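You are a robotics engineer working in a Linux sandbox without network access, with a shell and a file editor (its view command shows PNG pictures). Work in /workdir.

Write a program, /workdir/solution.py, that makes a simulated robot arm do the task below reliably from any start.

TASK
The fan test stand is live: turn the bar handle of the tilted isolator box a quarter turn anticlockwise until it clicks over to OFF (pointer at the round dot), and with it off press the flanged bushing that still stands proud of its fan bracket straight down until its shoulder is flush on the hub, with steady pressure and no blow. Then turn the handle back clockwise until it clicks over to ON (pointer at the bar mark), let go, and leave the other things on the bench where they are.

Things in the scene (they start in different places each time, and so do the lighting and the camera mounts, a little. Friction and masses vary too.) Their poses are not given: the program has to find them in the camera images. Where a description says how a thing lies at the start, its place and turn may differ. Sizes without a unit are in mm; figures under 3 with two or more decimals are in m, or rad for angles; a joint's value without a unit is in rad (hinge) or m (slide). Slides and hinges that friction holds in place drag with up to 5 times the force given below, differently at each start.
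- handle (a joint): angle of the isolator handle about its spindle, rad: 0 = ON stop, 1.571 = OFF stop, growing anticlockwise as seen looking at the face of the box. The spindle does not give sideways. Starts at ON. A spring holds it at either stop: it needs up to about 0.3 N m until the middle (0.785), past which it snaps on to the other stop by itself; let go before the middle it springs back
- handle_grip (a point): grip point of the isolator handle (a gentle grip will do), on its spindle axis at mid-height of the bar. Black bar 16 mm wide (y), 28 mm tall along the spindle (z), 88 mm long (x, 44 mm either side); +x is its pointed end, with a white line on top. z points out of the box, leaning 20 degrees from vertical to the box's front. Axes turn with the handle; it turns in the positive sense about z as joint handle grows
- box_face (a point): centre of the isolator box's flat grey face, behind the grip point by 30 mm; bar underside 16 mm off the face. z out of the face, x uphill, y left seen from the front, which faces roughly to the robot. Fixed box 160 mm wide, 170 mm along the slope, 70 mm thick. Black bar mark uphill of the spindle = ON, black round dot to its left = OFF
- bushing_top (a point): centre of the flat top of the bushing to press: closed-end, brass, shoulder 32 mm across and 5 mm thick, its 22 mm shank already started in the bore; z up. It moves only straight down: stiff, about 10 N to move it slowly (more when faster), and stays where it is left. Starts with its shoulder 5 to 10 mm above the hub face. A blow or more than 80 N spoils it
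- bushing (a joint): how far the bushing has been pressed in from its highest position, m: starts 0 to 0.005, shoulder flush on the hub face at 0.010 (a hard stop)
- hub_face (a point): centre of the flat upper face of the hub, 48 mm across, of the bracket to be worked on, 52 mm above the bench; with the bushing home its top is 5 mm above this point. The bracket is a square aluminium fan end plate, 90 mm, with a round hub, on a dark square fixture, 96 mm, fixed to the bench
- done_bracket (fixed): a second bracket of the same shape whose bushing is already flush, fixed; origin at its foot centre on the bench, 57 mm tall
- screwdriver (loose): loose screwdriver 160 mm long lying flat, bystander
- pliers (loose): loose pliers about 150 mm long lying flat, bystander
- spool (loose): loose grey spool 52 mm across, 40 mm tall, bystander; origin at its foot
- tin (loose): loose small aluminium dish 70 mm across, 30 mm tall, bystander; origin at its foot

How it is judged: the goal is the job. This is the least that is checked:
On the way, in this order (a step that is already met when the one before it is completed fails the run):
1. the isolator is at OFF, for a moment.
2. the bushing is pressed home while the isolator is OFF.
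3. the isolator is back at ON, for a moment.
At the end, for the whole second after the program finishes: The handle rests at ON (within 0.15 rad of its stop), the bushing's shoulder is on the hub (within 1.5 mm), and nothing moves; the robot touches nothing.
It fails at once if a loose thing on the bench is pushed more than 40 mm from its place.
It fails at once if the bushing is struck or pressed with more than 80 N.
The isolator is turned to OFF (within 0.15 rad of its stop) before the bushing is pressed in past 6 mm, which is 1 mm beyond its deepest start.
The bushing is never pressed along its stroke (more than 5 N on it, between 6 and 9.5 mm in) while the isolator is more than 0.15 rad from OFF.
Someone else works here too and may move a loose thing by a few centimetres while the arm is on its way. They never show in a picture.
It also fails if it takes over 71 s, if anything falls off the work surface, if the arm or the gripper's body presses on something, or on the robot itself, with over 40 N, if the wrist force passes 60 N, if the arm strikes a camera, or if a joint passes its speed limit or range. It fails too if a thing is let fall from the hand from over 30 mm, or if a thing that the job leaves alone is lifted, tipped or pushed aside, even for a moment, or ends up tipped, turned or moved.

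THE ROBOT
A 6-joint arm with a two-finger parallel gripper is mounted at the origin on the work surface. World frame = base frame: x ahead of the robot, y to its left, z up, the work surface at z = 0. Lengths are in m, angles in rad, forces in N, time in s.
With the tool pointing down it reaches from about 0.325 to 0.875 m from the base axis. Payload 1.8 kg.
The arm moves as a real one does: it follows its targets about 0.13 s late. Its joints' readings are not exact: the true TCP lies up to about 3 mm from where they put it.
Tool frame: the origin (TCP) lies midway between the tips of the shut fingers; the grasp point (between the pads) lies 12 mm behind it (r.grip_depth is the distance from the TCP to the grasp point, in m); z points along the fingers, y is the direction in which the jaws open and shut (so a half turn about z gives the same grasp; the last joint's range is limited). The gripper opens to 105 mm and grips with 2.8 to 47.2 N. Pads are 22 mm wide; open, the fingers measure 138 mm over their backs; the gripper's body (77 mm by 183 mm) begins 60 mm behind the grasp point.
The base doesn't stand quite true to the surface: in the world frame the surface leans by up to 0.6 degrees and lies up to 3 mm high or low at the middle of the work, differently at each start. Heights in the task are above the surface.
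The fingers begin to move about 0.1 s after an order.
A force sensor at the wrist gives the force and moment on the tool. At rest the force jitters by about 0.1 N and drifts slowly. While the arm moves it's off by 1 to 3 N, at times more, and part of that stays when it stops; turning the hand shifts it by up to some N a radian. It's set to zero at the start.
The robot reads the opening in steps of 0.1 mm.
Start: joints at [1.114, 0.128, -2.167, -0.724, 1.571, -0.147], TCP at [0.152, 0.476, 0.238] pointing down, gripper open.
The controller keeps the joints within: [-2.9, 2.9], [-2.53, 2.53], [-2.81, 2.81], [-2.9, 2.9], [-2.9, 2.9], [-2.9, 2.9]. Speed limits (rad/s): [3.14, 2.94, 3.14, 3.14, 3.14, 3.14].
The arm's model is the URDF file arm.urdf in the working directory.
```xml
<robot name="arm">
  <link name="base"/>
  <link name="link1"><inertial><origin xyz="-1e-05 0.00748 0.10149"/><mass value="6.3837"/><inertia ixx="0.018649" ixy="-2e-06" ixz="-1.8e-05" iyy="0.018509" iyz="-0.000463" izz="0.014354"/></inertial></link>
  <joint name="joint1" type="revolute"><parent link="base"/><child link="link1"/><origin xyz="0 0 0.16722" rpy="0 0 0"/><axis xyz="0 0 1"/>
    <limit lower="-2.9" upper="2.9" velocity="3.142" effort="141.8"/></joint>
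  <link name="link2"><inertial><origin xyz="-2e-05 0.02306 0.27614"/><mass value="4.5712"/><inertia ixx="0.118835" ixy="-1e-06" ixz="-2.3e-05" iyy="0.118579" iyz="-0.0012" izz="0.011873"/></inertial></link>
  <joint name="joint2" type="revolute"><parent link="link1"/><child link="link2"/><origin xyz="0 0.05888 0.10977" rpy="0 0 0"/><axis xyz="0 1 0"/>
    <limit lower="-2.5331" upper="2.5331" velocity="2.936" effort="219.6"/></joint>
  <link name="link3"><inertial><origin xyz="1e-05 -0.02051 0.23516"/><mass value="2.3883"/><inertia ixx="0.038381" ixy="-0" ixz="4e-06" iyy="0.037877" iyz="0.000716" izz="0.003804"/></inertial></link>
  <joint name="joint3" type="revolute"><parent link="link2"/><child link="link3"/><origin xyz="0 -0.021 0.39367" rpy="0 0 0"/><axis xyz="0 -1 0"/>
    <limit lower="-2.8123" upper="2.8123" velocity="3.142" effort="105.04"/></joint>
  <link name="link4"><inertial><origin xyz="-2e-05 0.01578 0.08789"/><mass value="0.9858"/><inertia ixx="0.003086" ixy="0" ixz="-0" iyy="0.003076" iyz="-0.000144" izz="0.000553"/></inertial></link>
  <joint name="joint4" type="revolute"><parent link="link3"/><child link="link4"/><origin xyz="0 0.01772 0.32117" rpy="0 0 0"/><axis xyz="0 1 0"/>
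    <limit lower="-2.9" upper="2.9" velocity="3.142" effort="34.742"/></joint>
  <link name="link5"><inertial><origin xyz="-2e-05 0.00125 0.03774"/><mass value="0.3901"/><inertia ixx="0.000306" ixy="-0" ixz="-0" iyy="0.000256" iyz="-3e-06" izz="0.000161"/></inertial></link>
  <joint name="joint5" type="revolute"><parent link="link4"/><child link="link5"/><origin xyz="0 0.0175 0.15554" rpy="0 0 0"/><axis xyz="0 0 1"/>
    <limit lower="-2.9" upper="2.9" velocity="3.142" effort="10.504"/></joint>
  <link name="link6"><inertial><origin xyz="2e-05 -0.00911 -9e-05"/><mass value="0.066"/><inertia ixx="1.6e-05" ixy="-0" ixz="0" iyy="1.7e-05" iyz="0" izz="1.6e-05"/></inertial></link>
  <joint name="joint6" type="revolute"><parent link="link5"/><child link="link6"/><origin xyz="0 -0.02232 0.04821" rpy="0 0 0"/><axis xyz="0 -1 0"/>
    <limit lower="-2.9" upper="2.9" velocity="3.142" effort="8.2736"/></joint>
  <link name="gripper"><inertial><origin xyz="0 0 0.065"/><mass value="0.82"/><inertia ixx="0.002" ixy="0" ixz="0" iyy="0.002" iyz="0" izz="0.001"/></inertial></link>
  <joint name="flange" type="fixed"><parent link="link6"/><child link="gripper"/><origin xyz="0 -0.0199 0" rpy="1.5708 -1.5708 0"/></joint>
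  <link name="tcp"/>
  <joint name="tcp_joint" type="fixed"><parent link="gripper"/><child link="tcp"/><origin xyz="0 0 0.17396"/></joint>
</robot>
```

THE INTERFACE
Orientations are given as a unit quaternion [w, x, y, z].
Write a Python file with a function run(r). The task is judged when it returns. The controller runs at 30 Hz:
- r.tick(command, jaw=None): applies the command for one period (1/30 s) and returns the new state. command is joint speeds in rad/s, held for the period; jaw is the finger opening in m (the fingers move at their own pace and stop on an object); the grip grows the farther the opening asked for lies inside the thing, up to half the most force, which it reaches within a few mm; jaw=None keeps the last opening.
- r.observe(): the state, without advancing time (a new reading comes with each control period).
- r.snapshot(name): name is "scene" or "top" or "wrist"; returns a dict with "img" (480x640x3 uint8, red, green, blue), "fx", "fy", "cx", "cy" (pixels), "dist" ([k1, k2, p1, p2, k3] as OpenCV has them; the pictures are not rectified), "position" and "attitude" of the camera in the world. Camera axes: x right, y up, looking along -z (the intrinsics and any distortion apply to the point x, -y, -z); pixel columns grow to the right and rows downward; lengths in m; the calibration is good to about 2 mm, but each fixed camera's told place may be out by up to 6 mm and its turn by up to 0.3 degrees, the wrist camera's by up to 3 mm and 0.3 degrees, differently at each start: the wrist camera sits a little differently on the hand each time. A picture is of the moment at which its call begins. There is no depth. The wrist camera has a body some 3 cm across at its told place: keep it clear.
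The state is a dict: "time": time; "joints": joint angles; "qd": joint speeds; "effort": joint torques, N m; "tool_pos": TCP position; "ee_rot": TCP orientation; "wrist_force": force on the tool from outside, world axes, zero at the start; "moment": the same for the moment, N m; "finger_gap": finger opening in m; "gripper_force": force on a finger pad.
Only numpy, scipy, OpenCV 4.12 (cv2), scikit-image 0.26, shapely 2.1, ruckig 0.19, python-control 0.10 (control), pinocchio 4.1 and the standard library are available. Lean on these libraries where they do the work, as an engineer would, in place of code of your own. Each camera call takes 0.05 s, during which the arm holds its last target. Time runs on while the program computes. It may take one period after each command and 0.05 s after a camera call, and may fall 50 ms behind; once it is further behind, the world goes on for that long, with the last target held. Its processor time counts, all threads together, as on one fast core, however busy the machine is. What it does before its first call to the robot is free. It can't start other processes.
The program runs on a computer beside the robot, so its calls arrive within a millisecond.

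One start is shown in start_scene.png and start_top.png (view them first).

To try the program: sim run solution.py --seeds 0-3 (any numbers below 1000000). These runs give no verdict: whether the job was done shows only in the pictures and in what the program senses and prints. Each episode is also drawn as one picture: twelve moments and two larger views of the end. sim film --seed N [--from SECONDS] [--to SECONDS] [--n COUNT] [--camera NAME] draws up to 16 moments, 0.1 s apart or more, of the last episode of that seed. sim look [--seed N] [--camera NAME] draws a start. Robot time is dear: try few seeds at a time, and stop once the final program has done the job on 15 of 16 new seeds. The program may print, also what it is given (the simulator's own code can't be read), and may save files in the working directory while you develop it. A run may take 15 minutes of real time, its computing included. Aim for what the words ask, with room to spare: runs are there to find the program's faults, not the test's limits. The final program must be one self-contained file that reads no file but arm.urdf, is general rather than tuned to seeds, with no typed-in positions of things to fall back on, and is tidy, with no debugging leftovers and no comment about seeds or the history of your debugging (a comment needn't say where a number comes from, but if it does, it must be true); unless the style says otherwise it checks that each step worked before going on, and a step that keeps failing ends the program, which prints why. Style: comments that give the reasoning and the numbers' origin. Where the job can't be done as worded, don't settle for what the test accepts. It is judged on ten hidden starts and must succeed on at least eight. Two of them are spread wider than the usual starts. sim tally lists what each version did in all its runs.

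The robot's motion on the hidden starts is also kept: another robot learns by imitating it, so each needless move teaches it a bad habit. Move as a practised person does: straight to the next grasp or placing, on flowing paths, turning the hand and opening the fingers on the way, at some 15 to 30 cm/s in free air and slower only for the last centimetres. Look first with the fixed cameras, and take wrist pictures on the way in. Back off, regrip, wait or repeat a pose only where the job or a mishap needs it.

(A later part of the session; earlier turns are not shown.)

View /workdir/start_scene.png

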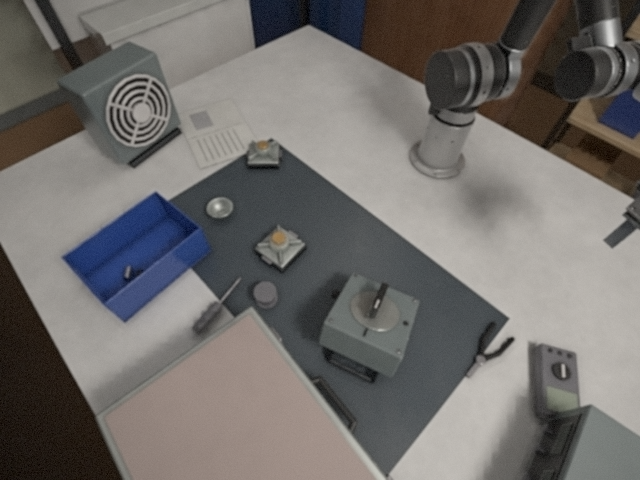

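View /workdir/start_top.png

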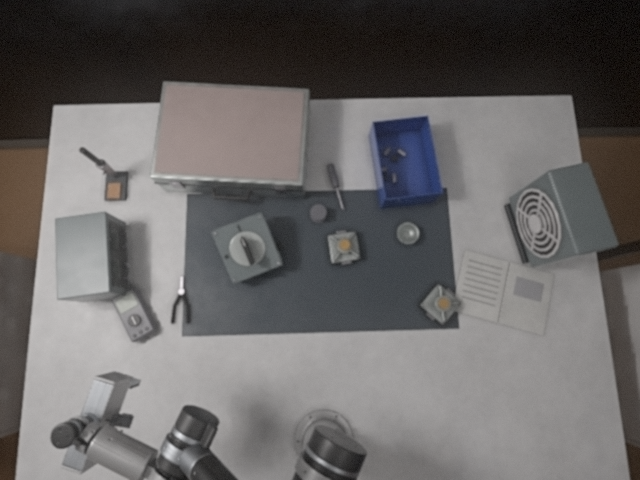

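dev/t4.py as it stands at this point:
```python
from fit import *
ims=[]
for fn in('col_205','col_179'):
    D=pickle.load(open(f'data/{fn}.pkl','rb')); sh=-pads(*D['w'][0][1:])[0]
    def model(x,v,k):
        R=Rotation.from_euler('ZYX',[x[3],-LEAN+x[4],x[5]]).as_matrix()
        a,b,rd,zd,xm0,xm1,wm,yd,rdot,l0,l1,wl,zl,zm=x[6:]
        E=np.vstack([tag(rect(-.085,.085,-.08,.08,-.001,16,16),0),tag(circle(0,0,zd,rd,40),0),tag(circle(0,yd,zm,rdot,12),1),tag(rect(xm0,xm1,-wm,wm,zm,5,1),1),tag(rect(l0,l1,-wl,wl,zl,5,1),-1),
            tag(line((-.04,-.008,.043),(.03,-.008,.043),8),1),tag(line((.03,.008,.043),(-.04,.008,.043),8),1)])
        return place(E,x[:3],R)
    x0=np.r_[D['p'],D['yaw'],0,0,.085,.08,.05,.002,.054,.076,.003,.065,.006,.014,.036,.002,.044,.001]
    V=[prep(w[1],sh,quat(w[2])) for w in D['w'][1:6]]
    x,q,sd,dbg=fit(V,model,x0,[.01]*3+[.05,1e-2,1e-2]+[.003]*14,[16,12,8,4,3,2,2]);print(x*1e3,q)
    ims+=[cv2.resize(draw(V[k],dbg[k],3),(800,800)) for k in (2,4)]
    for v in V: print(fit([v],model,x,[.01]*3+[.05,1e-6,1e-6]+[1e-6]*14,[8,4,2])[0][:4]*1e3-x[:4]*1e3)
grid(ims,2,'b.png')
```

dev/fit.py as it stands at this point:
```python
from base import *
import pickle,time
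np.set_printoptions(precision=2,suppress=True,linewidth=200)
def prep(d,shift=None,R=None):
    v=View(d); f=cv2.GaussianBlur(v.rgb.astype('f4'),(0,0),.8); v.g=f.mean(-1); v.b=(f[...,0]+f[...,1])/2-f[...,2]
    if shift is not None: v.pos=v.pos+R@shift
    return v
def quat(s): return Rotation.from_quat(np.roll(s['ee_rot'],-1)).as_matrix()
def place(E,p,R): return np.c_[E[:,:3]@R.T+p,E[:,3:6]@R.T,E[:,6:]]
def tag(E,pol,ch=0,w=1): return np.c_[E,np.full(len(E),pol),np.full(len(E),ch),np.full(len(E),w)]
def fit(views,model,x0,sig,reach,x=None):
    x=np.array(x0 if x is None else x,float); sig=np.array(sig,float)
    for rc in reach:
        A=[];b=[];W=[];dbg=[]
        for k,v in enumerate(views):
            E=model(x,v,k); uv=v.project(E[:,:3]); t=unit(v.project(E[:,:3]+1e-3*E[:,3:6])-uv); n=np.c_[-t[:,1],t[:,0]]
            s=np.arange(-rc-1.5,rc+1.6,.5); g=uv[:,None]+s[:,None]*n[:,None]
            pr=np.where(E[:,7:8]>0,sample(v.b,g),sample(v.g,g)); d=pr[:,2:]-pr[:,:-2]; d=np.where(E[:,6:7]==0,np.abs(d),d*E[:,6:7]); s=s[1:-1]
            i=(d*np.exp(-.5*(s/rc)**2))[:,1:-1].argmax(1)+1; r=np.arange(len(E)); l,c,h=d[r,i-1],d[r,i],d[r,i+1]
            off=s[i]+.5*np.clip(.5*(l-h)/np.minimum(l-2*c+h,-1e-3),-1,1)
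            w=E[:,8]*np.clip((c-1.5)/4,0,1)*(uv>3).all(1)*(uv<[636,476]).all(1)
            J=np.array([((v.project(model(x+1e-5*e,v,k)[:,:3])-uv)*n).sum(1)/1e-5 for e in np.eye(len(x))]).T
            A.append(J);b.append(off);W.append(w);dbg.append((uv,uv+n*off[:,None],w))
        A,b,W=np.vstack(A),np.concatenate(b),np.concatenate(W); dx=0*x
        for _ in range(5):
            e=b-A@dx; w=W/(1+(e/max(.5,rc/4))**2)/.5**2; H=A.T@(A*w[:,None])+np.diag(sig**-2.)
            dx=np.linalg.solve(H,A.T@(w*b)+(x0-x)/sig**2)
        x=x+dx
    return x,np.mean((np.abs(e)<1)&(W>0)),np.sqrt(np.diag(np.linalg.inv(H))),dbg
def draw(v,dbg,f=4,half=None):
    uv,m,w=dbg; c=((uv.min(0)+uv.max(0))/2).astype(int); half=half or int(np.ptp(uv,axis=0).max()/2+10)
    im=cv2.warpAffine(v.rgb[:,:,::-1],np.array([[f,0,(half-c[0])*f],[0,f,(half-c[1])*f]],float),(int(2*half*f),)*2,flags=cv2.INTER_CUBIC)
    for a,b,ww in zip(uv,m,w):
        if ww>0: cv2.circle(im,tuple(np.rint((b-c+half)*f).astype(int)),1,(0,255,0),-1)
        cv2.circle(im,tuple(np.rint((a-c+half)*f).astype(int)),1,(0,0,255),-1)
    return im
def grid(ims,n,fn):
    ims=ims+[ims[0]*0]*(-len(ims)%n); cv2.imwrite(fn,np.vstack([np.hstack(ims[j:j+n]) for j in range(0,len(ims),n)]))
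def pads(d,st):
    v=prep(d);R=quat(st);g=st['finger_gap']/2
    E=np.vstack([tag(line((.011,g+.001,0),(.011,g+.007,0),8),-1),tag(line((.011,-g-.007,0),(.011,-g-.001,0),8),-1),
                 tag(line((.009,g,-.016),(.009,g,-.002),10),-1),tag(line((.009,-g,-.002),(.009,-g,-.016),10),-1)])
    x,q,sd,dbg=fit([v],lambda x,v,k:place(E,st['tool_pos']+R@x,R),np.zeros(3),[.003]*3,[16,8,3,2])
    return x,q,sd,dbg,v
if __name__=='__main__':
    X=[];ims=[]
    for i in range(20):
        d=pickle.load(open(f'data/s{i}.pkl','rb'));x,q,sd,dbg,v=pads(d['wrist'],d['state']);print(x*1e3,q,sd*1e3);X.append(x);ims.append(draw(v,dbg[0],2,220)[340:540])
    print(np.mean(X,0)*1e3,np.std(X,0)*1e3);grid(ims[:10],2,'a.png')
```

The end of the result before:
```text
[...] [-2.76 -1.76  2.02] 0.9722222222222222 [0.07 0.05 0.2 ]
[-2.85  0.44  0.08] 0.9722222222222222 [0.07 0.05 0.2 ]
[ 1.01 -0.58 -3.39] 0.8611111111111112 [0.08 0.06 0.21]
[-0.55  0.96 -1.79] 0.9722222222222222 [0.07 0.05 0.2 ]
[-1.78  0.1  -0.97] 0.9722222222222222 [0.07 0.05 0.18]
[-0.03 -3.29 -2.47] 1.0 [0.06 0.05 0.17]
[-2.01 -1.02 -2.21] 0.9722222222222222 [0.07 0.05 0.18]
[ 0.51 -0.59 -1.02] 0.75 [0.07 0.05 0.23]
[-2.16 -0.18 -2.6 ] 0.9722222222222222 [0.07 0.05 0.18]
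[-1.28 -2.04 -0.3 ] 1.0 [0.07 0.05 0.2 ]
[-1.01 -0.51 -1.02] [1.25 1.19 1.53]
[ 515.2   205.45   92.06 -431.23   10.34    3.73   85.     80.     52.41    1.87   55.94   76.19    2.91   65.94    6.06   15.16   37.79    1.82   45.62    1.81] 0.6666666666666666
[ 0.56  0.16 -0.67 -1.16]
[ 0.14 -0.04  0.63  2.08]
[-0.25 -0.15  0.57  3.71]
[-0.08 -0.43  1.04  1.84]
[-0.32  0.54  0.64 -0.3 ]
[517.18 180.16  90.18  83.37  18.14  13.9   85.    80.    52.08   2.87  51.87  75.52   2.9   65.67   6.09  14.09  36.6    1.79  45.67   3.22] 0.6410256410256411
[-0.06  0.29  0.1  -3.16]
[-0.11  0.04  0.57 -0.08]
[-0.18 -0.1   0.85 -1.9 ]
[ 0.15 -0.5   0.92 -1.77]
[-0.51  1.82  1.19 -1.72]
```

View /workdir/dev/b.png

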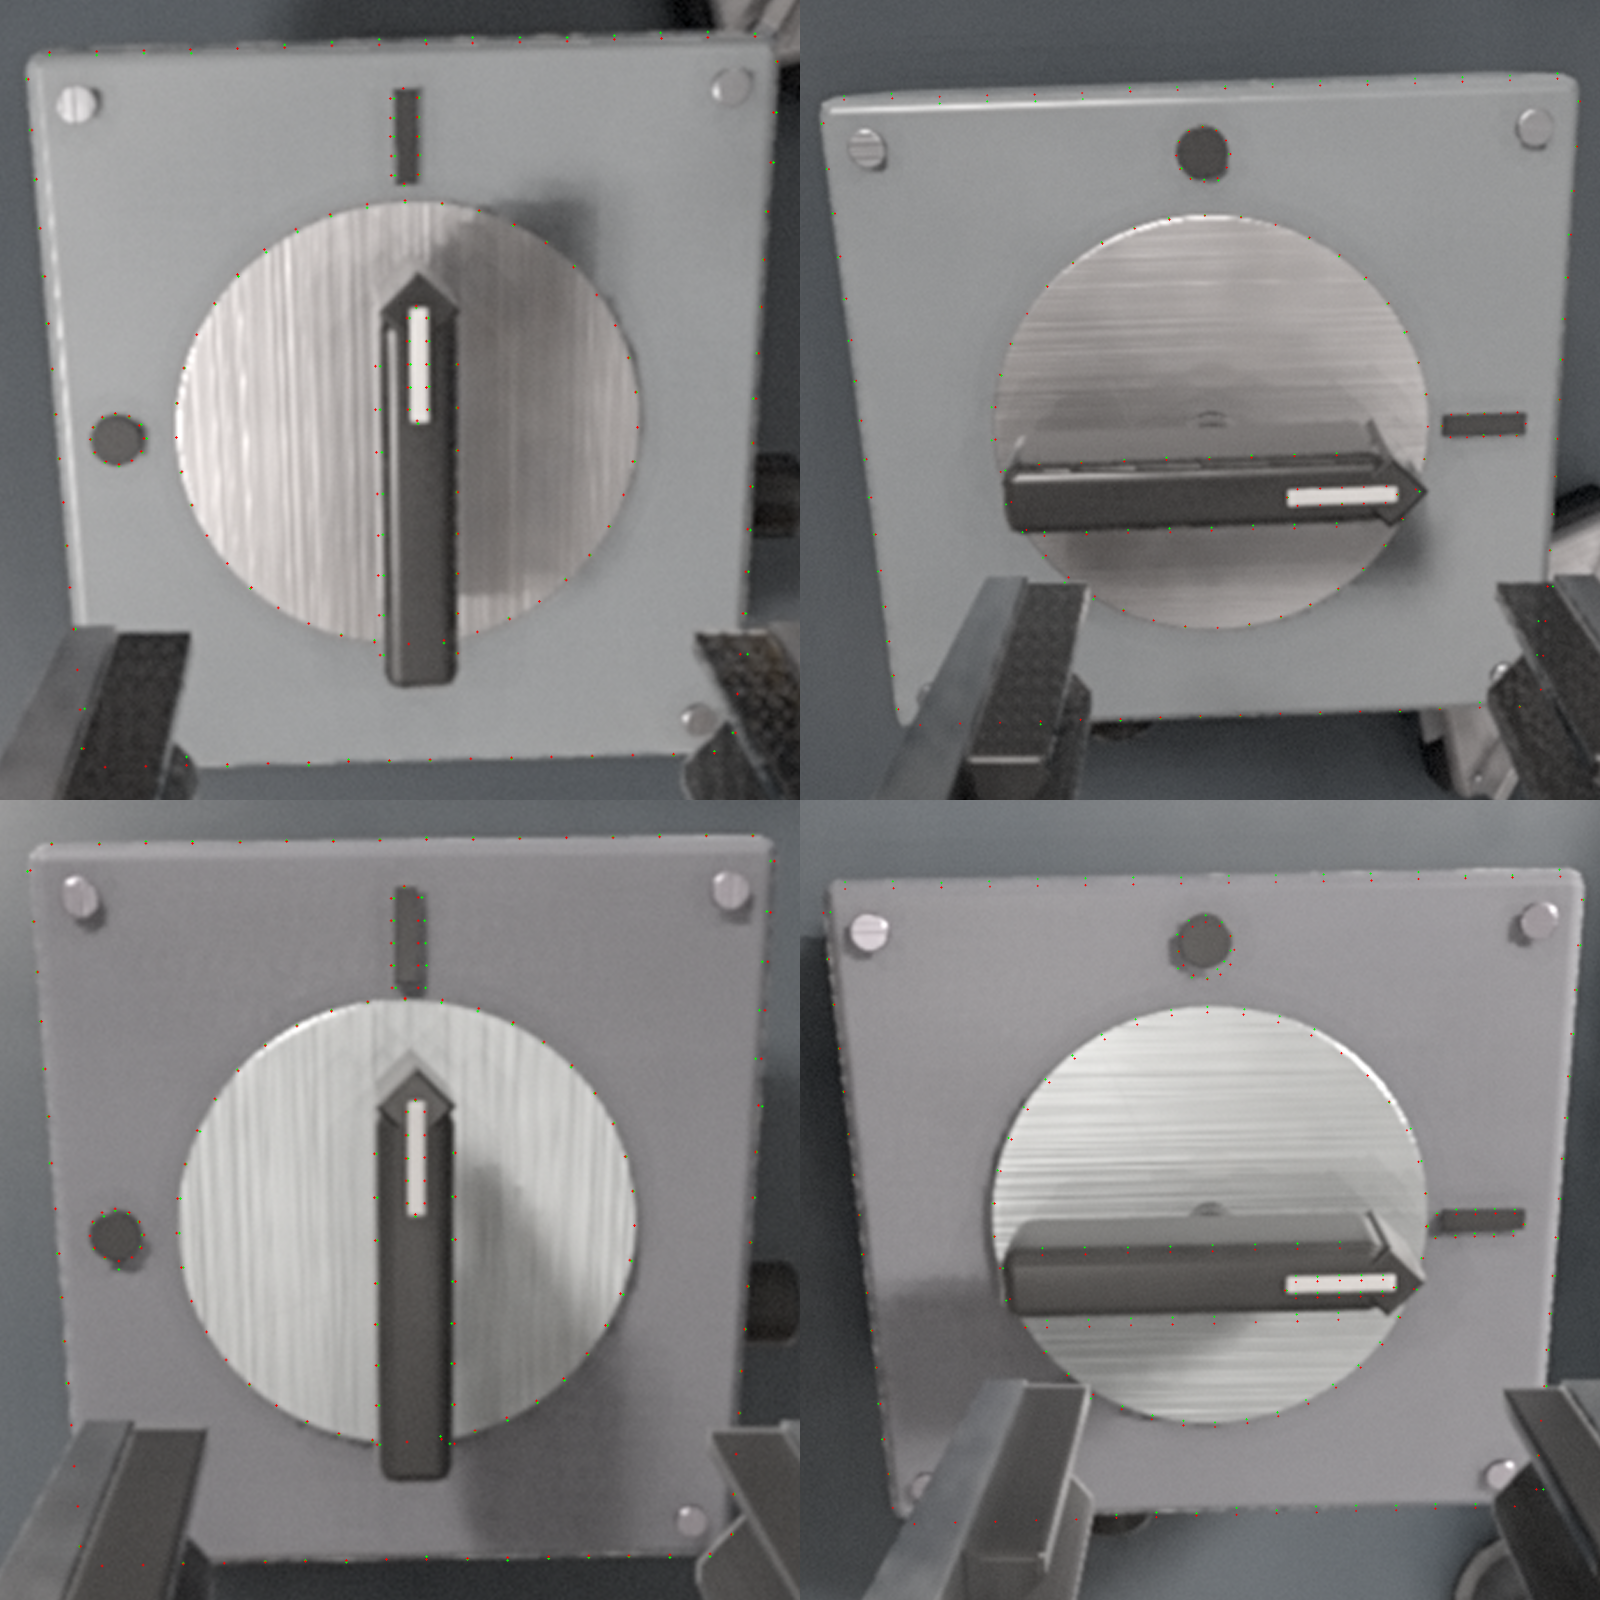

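```bash
cd /workdir/dev; sed -i 's/(.011,g+.001,0),(.011,g+.007,0)/(.0105,g+.001,-.001),(.0105,g+.007,-.001)/; s/(.011,-g-.007,0),(.011,-g-.001,0)/(.0105,-g-.007,-.001),(.0105,-g-.001,-.001)/; s/(.009,/(.008,/g' fit.py; python fit.py | tail -1
cat > t5.py <<'E'
from fit import *
def rz(a): return np.array([[np.cos(a),-np.sin(a),0],[np.sin(a),np.cos(a),0],[0,0,1]])
def outline(E,depth,eye):
    E=E.copy(); out=np.c_[E[:,4],-E[:,3]]; near=((eye[:2]-E[:,:2])*out).sum(1)>0; E[near,2]-=depth; return E
SQ=rect(-1,1,-1,1,0,14,14); 
def mk(x,v,zt,th,half=.045,rb=.016,rh=.024,wall=.005):
    R=rz(x[3]); eye=(v.pos-x[:3])@R
    sq=SQ*[half,half,1,1,1,1]+[0,0,zt,0,0,0]; 
    return place(np.vstack([tag(outline(sq,th,eye),-1),tag(circle(0,0,0,rh,32),0),tag(outline(circle(0,0,.005+x[4],rb,32),wall,eye),-1,1)]),x[:3],R)
if __name__=='__main__':
  ims=[]
  for fn in('col_205','col_179'):
    D=pickle.load(open(f'data/{fn}.pkl','rb')); sh=-pads(*D['w'][0][1:])[0]
    for b,idx in zip(D['bs'],([7,8,9,10],[12,13]) if fn=='col_205' else ([8,9,10],[12,13])):
        V=[prep(D['w'][i][1],sh,quat(D['w'][i][2])) for i in idx]
        x=fit(V,lambda x,v,k:tag(circle(*x,.016,32),-1,1),b,[.01]*3,[30,20,10,4,2])[0]; print('brass',x*1e3)
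        best=None
        for yaw in np.radians(np.arange(0,90,15)):
            x0=np.r_[x-[0,0,.008],yaw,.003,-.03,.008,.045,.016,.024,.005]
            r=fit(V,lambda x,v,k:mk(x,v,*x[5:]),x0,[.01]*3+[.2,.005,.01,.005,.0003,.0003,.0003,.002],[12,8,6,4,3,2,2])
            if best is None or r[1]>best[1]:best=r
        print(best[0]*1e3,best[1]);ims+=[cv2.resize(draw(V[k],best[3][k],4),(600,600)) for k in (0,1,-1)]
  grid(ims,3,'b.png')
E
python t5.py
```

View /workdir/dev/b.png

```text
[ 0.01 -0.49 -1.16] [1.32 1.19 1.68]
brass [599.83  20.98  56.21]
[ 599.59   21.27   52.14 1365.41    0.59  -28.18    1.49   44.64   15.64   23.6     1.7 ] 0.6979166666666666
brass [ 498.09 -327.35   63.6 ]
[ 498.07 -326.02   51.56   70.36   11.92  -28.16    0.01   44.14   15.2    23.08    3.31] 0.6666666666666666
brass [ 536.07 -158.44   56.88]
[ 535.71 -157.74   46.41  980.25    8.96  -28.4    -7.09   44.72   15.42   23.75    1.78] 0.75
brass [ 448.09 -349.04   48.42]
[ 447.53 -346.71   49.64 1156.43    1.61  -29.16   -5.54   44.21   15.23   23.14    2.09] 0.8041666666666667
```

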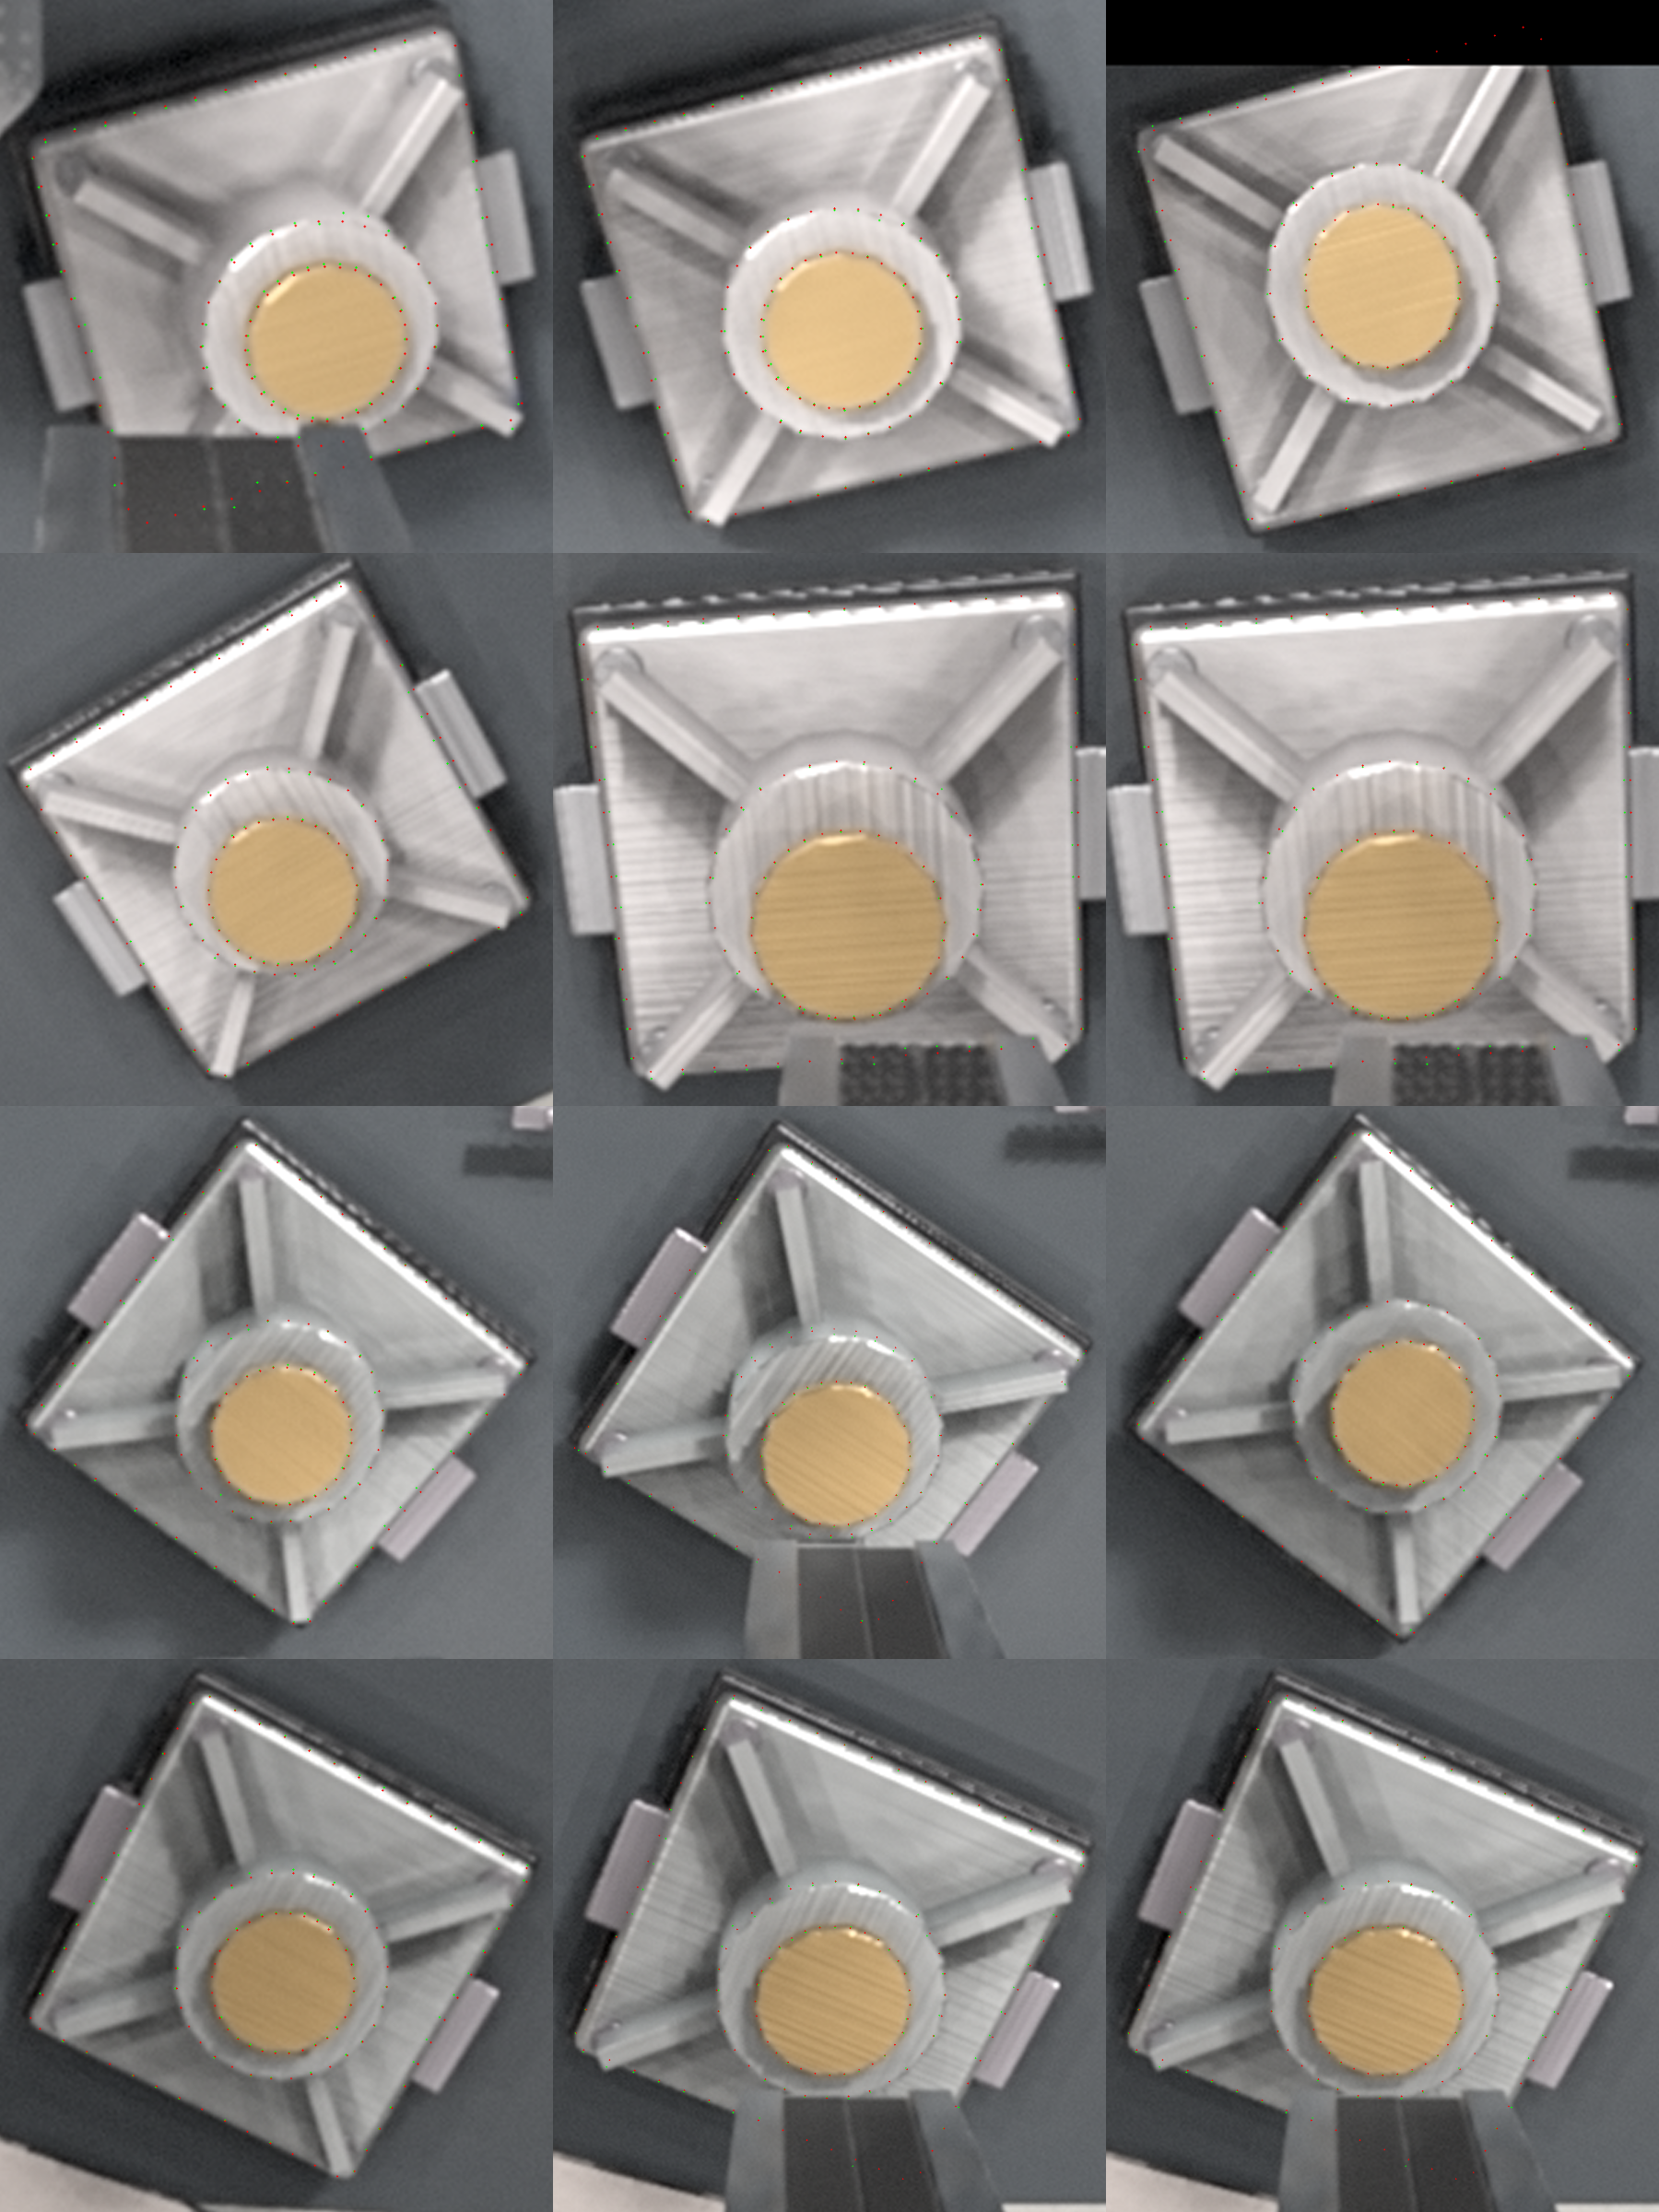

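```bash
cd /workdir/dev; cat > t6.py <<'E'
from t5 import *
def find_brass2(top):
    f=cv2.GaussianBlur(top.rgb.astype('f4'),(0,0),1.2); b=((f[...,0]+f[...,1])/2-f[...,2])/(f.mean(-1)+20)
    dog=cv2.GaussianBlur(b,(0,0),3)-cv2.GaussianBlur(b,(0,0),9)
    pk=np.argwhere((dog==cv2.dilate(dog,np.ones((21,21))))&(dog>.03)); o=[]
    for i,j in pk:
        p=top.on_plane((j,i),.06)
        if .28<np.hypot(*p[:2])<.85 and p[0]>.2:o.append((dog[i,j],p))
    o.sort(key=lambda a:-a[0]); return o
def bm(x,v,hub=1):
    R=rz(x[3]); eye=(v.pos-x[:3])@R
    sq=SQ*[.0448,.0448,1,1,1,1]+[0,0,-.028,0,0,0]
    return place(np.vstack([tag(sq,-1),tag(circle(0,0,0,.0237,32),0,0,hub),tag(outline(circle(0,0,.005+x[4],.0157,32),.003,eye),-1,1)]),x[:3],R)
for fn in('col_205','col_179'):
    D=pickle.load(open(f'data/{fn}.pkl','rb')); sh=-pads(*D['w'][0][1:])[0]
    for b,idx in zip(D['bs'],([7,8,9,10],[12,13]) if fn=='col_205' else ([8,9,10],[12,13])):
      for i in idx:
        V=[prep(D['w'][i][1],sh,quat(D['w'][i][2]))]
        x=fit(V,lambda x,v,k:tag(circle(*x,.016,32),-1,1),b,[.01,.01,.003],[30,20,10,4,2])[0]
        r=max((fit(V,lambda x,v,k:bm(x,v),np.r_[x-[0,0,.008],yaw,.003],[.01]*3+[.2,.01],[12,8,6,4,3,2,2]) for yaw in np.radians(np.arange(0,90,15))),key=lambda r:r[1])
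        print(fn,i,r[0]*1e3,round(r[1],2),r[2]*1e3)
ims=[]
for i in range(20):
    d=pickle.load(open(f'data/s{i}.pkl','rb'));top,sc=prep(d['top']),prep(d['scene']); o=find_brass2(top); out=[]
    for s,b in sorted(o[:2],key=lambda a:-a[1][1]):
        b=fit([top],lambda x,v,k:tag(circle(*x,.016,32),-1,1),b,[.01,.01,.001],[3,2])[0]
        r=max((fit([top],lambda x,v,k:bm(x,v,0),np.r_[b-[0,0,.008],yaw,.003],[.01,.01,.001,.2,.01],[3,2,2]) for yaw in np.radians(np.arange(0,90,15))),key=lambda r:r[1])
        b2=fit([sc],lambda x,v,k:tag(circle(*x,.016,32),-1,1),b,[.01,.01,.001],[10,6,3,2])[0]
        r2=fit([sc],lambda x,v,k:bm(x,v,0),np.r_[b2-[0,0,.008],r[0][3],.003],[.01,.01,.001,.02,.02],[3,2,2,2])
        out.append((r[0][4],r2[0][4],r[1],r2[1],(b2-b)[:2]@unit(b-sc.pos)[:2]*(sc.pos[2]-.06)/np.linalg.norm((b-sc.pos)[:2])))
        ims.append(draw(sc,r2[3][0],6,30))
    out=np.array(out); print(i,np.array([a[0] for a in o[:4]]),'top',out[:,0]*1e3,'scene',out[:,1]*1e3,'diff %.1f tri %.1f'%((out[0,1]-out[1,1])*1e3,(out[0,4]-out[1,4])*1e3),out[:,2],out[:,3])
grid(ims[:20],4,'b.png')
E
python t6.py
```

View /workdir/dev/b.png

```text
col_205 7 [ 600.04   20.41   49.25 1368.05    0.82] 0.74 [0.08 0.23 0.52 3.31 0.28]
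col_205 8 [ 599.62   20.89   50.74 -202.79    1.42] 0.88 [0.07 0.12 0.41 2.36 0.39]
col_205 9 [ 600.58   20.15   50.93 -183.36    0.82] 0.71 [0.05 0.11 0.29 2.26 0.24]
col_205 10 [ 599.21   21.46   52.69 1358.17   -2.78] 0.86 [0.05 0.05 0.38 2.45 0.96]
col_205 12 [ 497.58 -327.02   46.24   69.16   11.98] 0.77 [0.07 0.14 0.45 2.48 0.4 ]
col_205 13 [ 498.28 -328.14   44.     83.31   13.92] 0.73 [0.05 0.09 0.29 2.14 0.26]
col_179 8 [ 535.75 -158.15   44.84  983.24    7.54] 0.81 [0.07 0.12 0.46 2.6  0.43]
col_179 9 [ 536.28 -159.72   43.45 1002.09    6.95] 0.71 [0.05 0.11 0.32 2.37 0.28]
col_179 10 [ 535.57 -157.54   46.63  977.12    9.14] 0.88 [0.07 0.06 0.36 1.92 0.66]
col_179 12 [ 447.78 -347.7    43.96 1158.02    2.  ] 0.88 [0.07 0.11 0.39 2.15 0.43]
col_179 13 [ 447.89 -348.88   43.39 1163.73    2.11] 0.72 [0.06 0.1  0.29 2.24 0.27]
0 [0.2  0.19 0.11 0.1 ] top [-0.26 10.72] scene [ 1.   10.41] diff -9.4 tri -1.6 [0.71 0.68] [0.69 0.65]
1 [0.21 0.19 0.12 0.1 ] top [-3.33  5.69] scene [-0.41  5.72] diff -6.1 tri -3.4 [0.67 0.7 ] [0.65 0.67]
2 [0.22 0.2  0.12 0.1 ] top [-2.68 11.65] scene [0.93 7.6 ] diff -6.7 tri -1.7 [0.68 0.67] [0.58 0.66]
3 [0.2  0.19 0.11 0.1 ] top [-0.52  8.45] scene [1.7  7.63] diff -5.9 tri -3.5 [0.68 0.67] [0.66 0.62]
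4 [0.19 0.19 0.11 0.1 ] top [2.19 8.85] scene [-0.28  6.14] diff -6.4 tri -2.5 [0.66 0.68] [0.66 0.52]
5 [0.21 0.2  0.16 0.1 ] top [4.01 0.51] scene [6.04 0.83] diff 5.2 tri 3.3 [0.72 0.67] [0.64 0.63]
6 [0.18 0.17 0.08 0.08] top [-0.42  0.53] scene [5.66 1.16] diff 4.5 tri 2.4 [0.7  0.64] [0.68 0.57]
7 [0.21 0.2  0.11 0.1 ] top [-2.33 12.34] scene [2.85 6.96] diff -4.1 tri -2.7 [0.72 0.7 ] [0.62 0.66]
8 [0.2  0.19 0.11 0.1 ] top [ 7.75 -1.57] scene [11.18 -0.96] diff 12.1 tri 5.0 [0.68 0.62] [0.64 0.58]
9 [0.2  0.17 0.12 0.1 ] top [ 1.76 -1.75] scene [5.61 1.76] diff 3.9 tri 8.8 [0.66 0.69] [0.64 0.54]
10 [0.21 0.19 0.09 0.08] top [ 7.31 -0.12] scene [4.74 1.57] diff 3.2 tri 3.1 [0.71 0.72] [0.66 0.63]
11 [0.2  0.18 0.17 0.1 ] top [7.35 1.56] scene [8.55 2.12] diff 6.4 tri 4.4 [0.64 0.57] [0.68 0.46]
12 [0.19 0.19 0.12 0.12] top [-0.95 12.05] scene [-0.23  5.59] diff -5.8 tri -2.7 [0.63 0.69] [0.68 0.59]
13 [0.18 0.18 0.14 0.08] top [-2.27 12.64] scene [-1.03  6.75] diff -7.8 tri 0.7 [0.66 0.65] [0.64 0.54]
14 [0.22 0.2  0.14 0.09] top [ 7.59 -0.59] scene [6.52 0.79] diff 5.7 tri 2.7 [0.68 0.71] [0.6  0.62]
15 [0.19 0.16 0.14 0.08] top [10.08  2.58] scene [6.84 0.56] diff 6.3 tri 3.0 [0.67 0.56] [0.57 0.48]
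16 [0.2  0.2  0.17 0.1 ] top [-1.77 12.17] scene [0.82 5.78] diff -5.0 tri -1.8 [0.68 0.62] [0.65 0.57]
17 [0.2  0.19 0.1  0.08] top [8.88 2.9 ] scene [6.76 0.65] diff 6.1 tri 1.0 [0.73 0.69] [0.62 0.65]
18 [0.21 0.21 0.19 0.14] top [ 3.93 -7.29] scene [ 5.97 20.62] diff -14.7 tri -3.5 [0.66 0.33] [0.66 0.17]
19 [0.2  0.19 0.13 0.1 ] top [6.87 2.96] scene [7.69 1.57] diff 6.1 tri 5.5 [0.73 0.68] [0.67 0.49]
```

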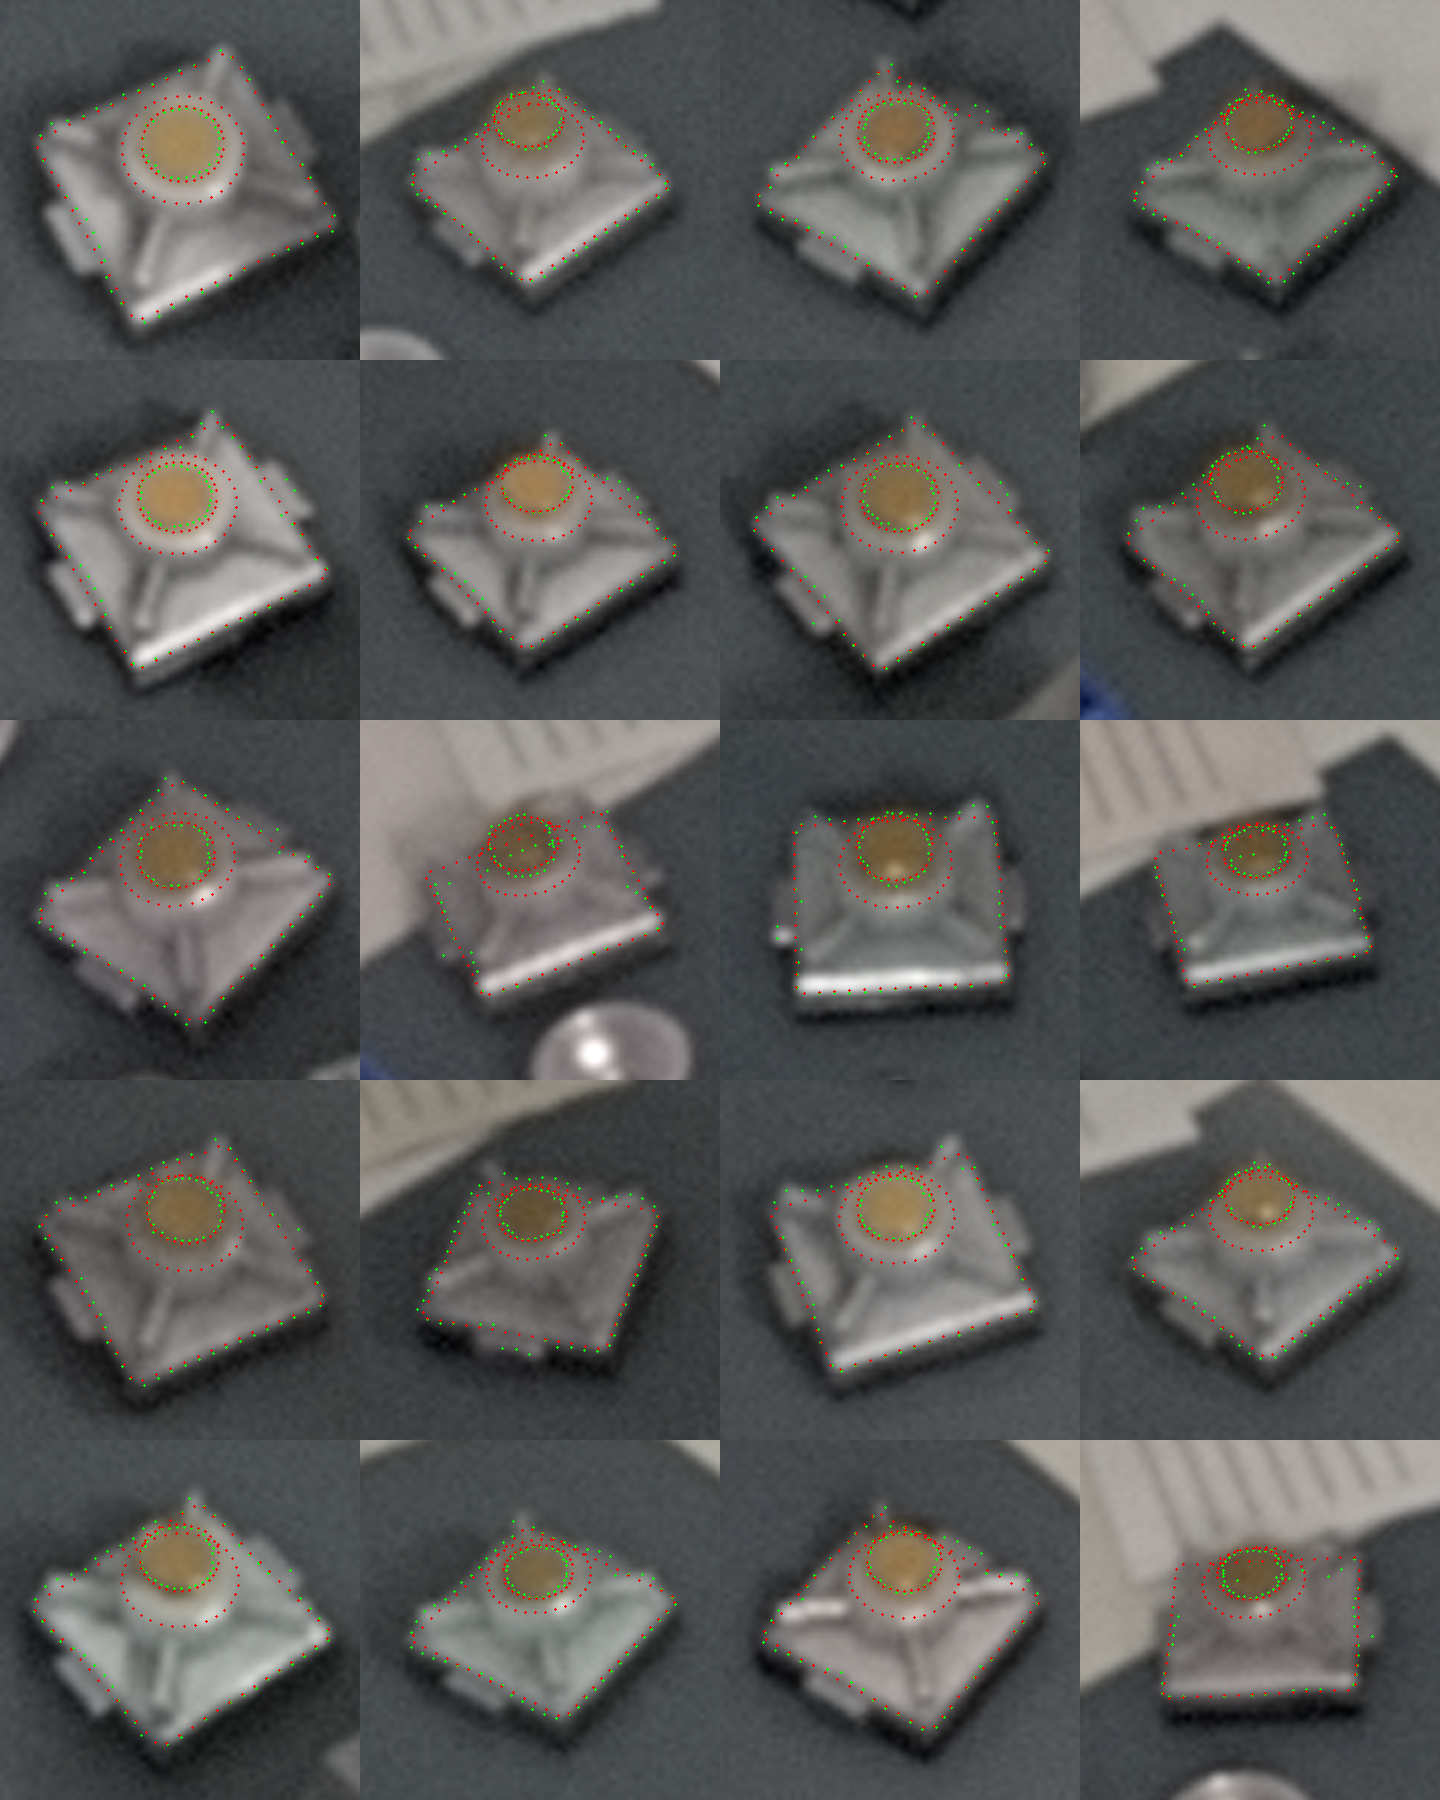

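```bash
cd /workdir/dev; python -c "
import pickle,cv2,numpy as np
d=pickle.load(open('data/s0.pkl','rb'))
cv2.imwrite('a.png',np.vstack([cv2.resize(d[n]['img'][:,:,::-1],None,fx=2,fy=2,interpolation=cv2.INTER_CUBIC) for n in('top','scene')]))"
```

View /workdir/dev/a.png

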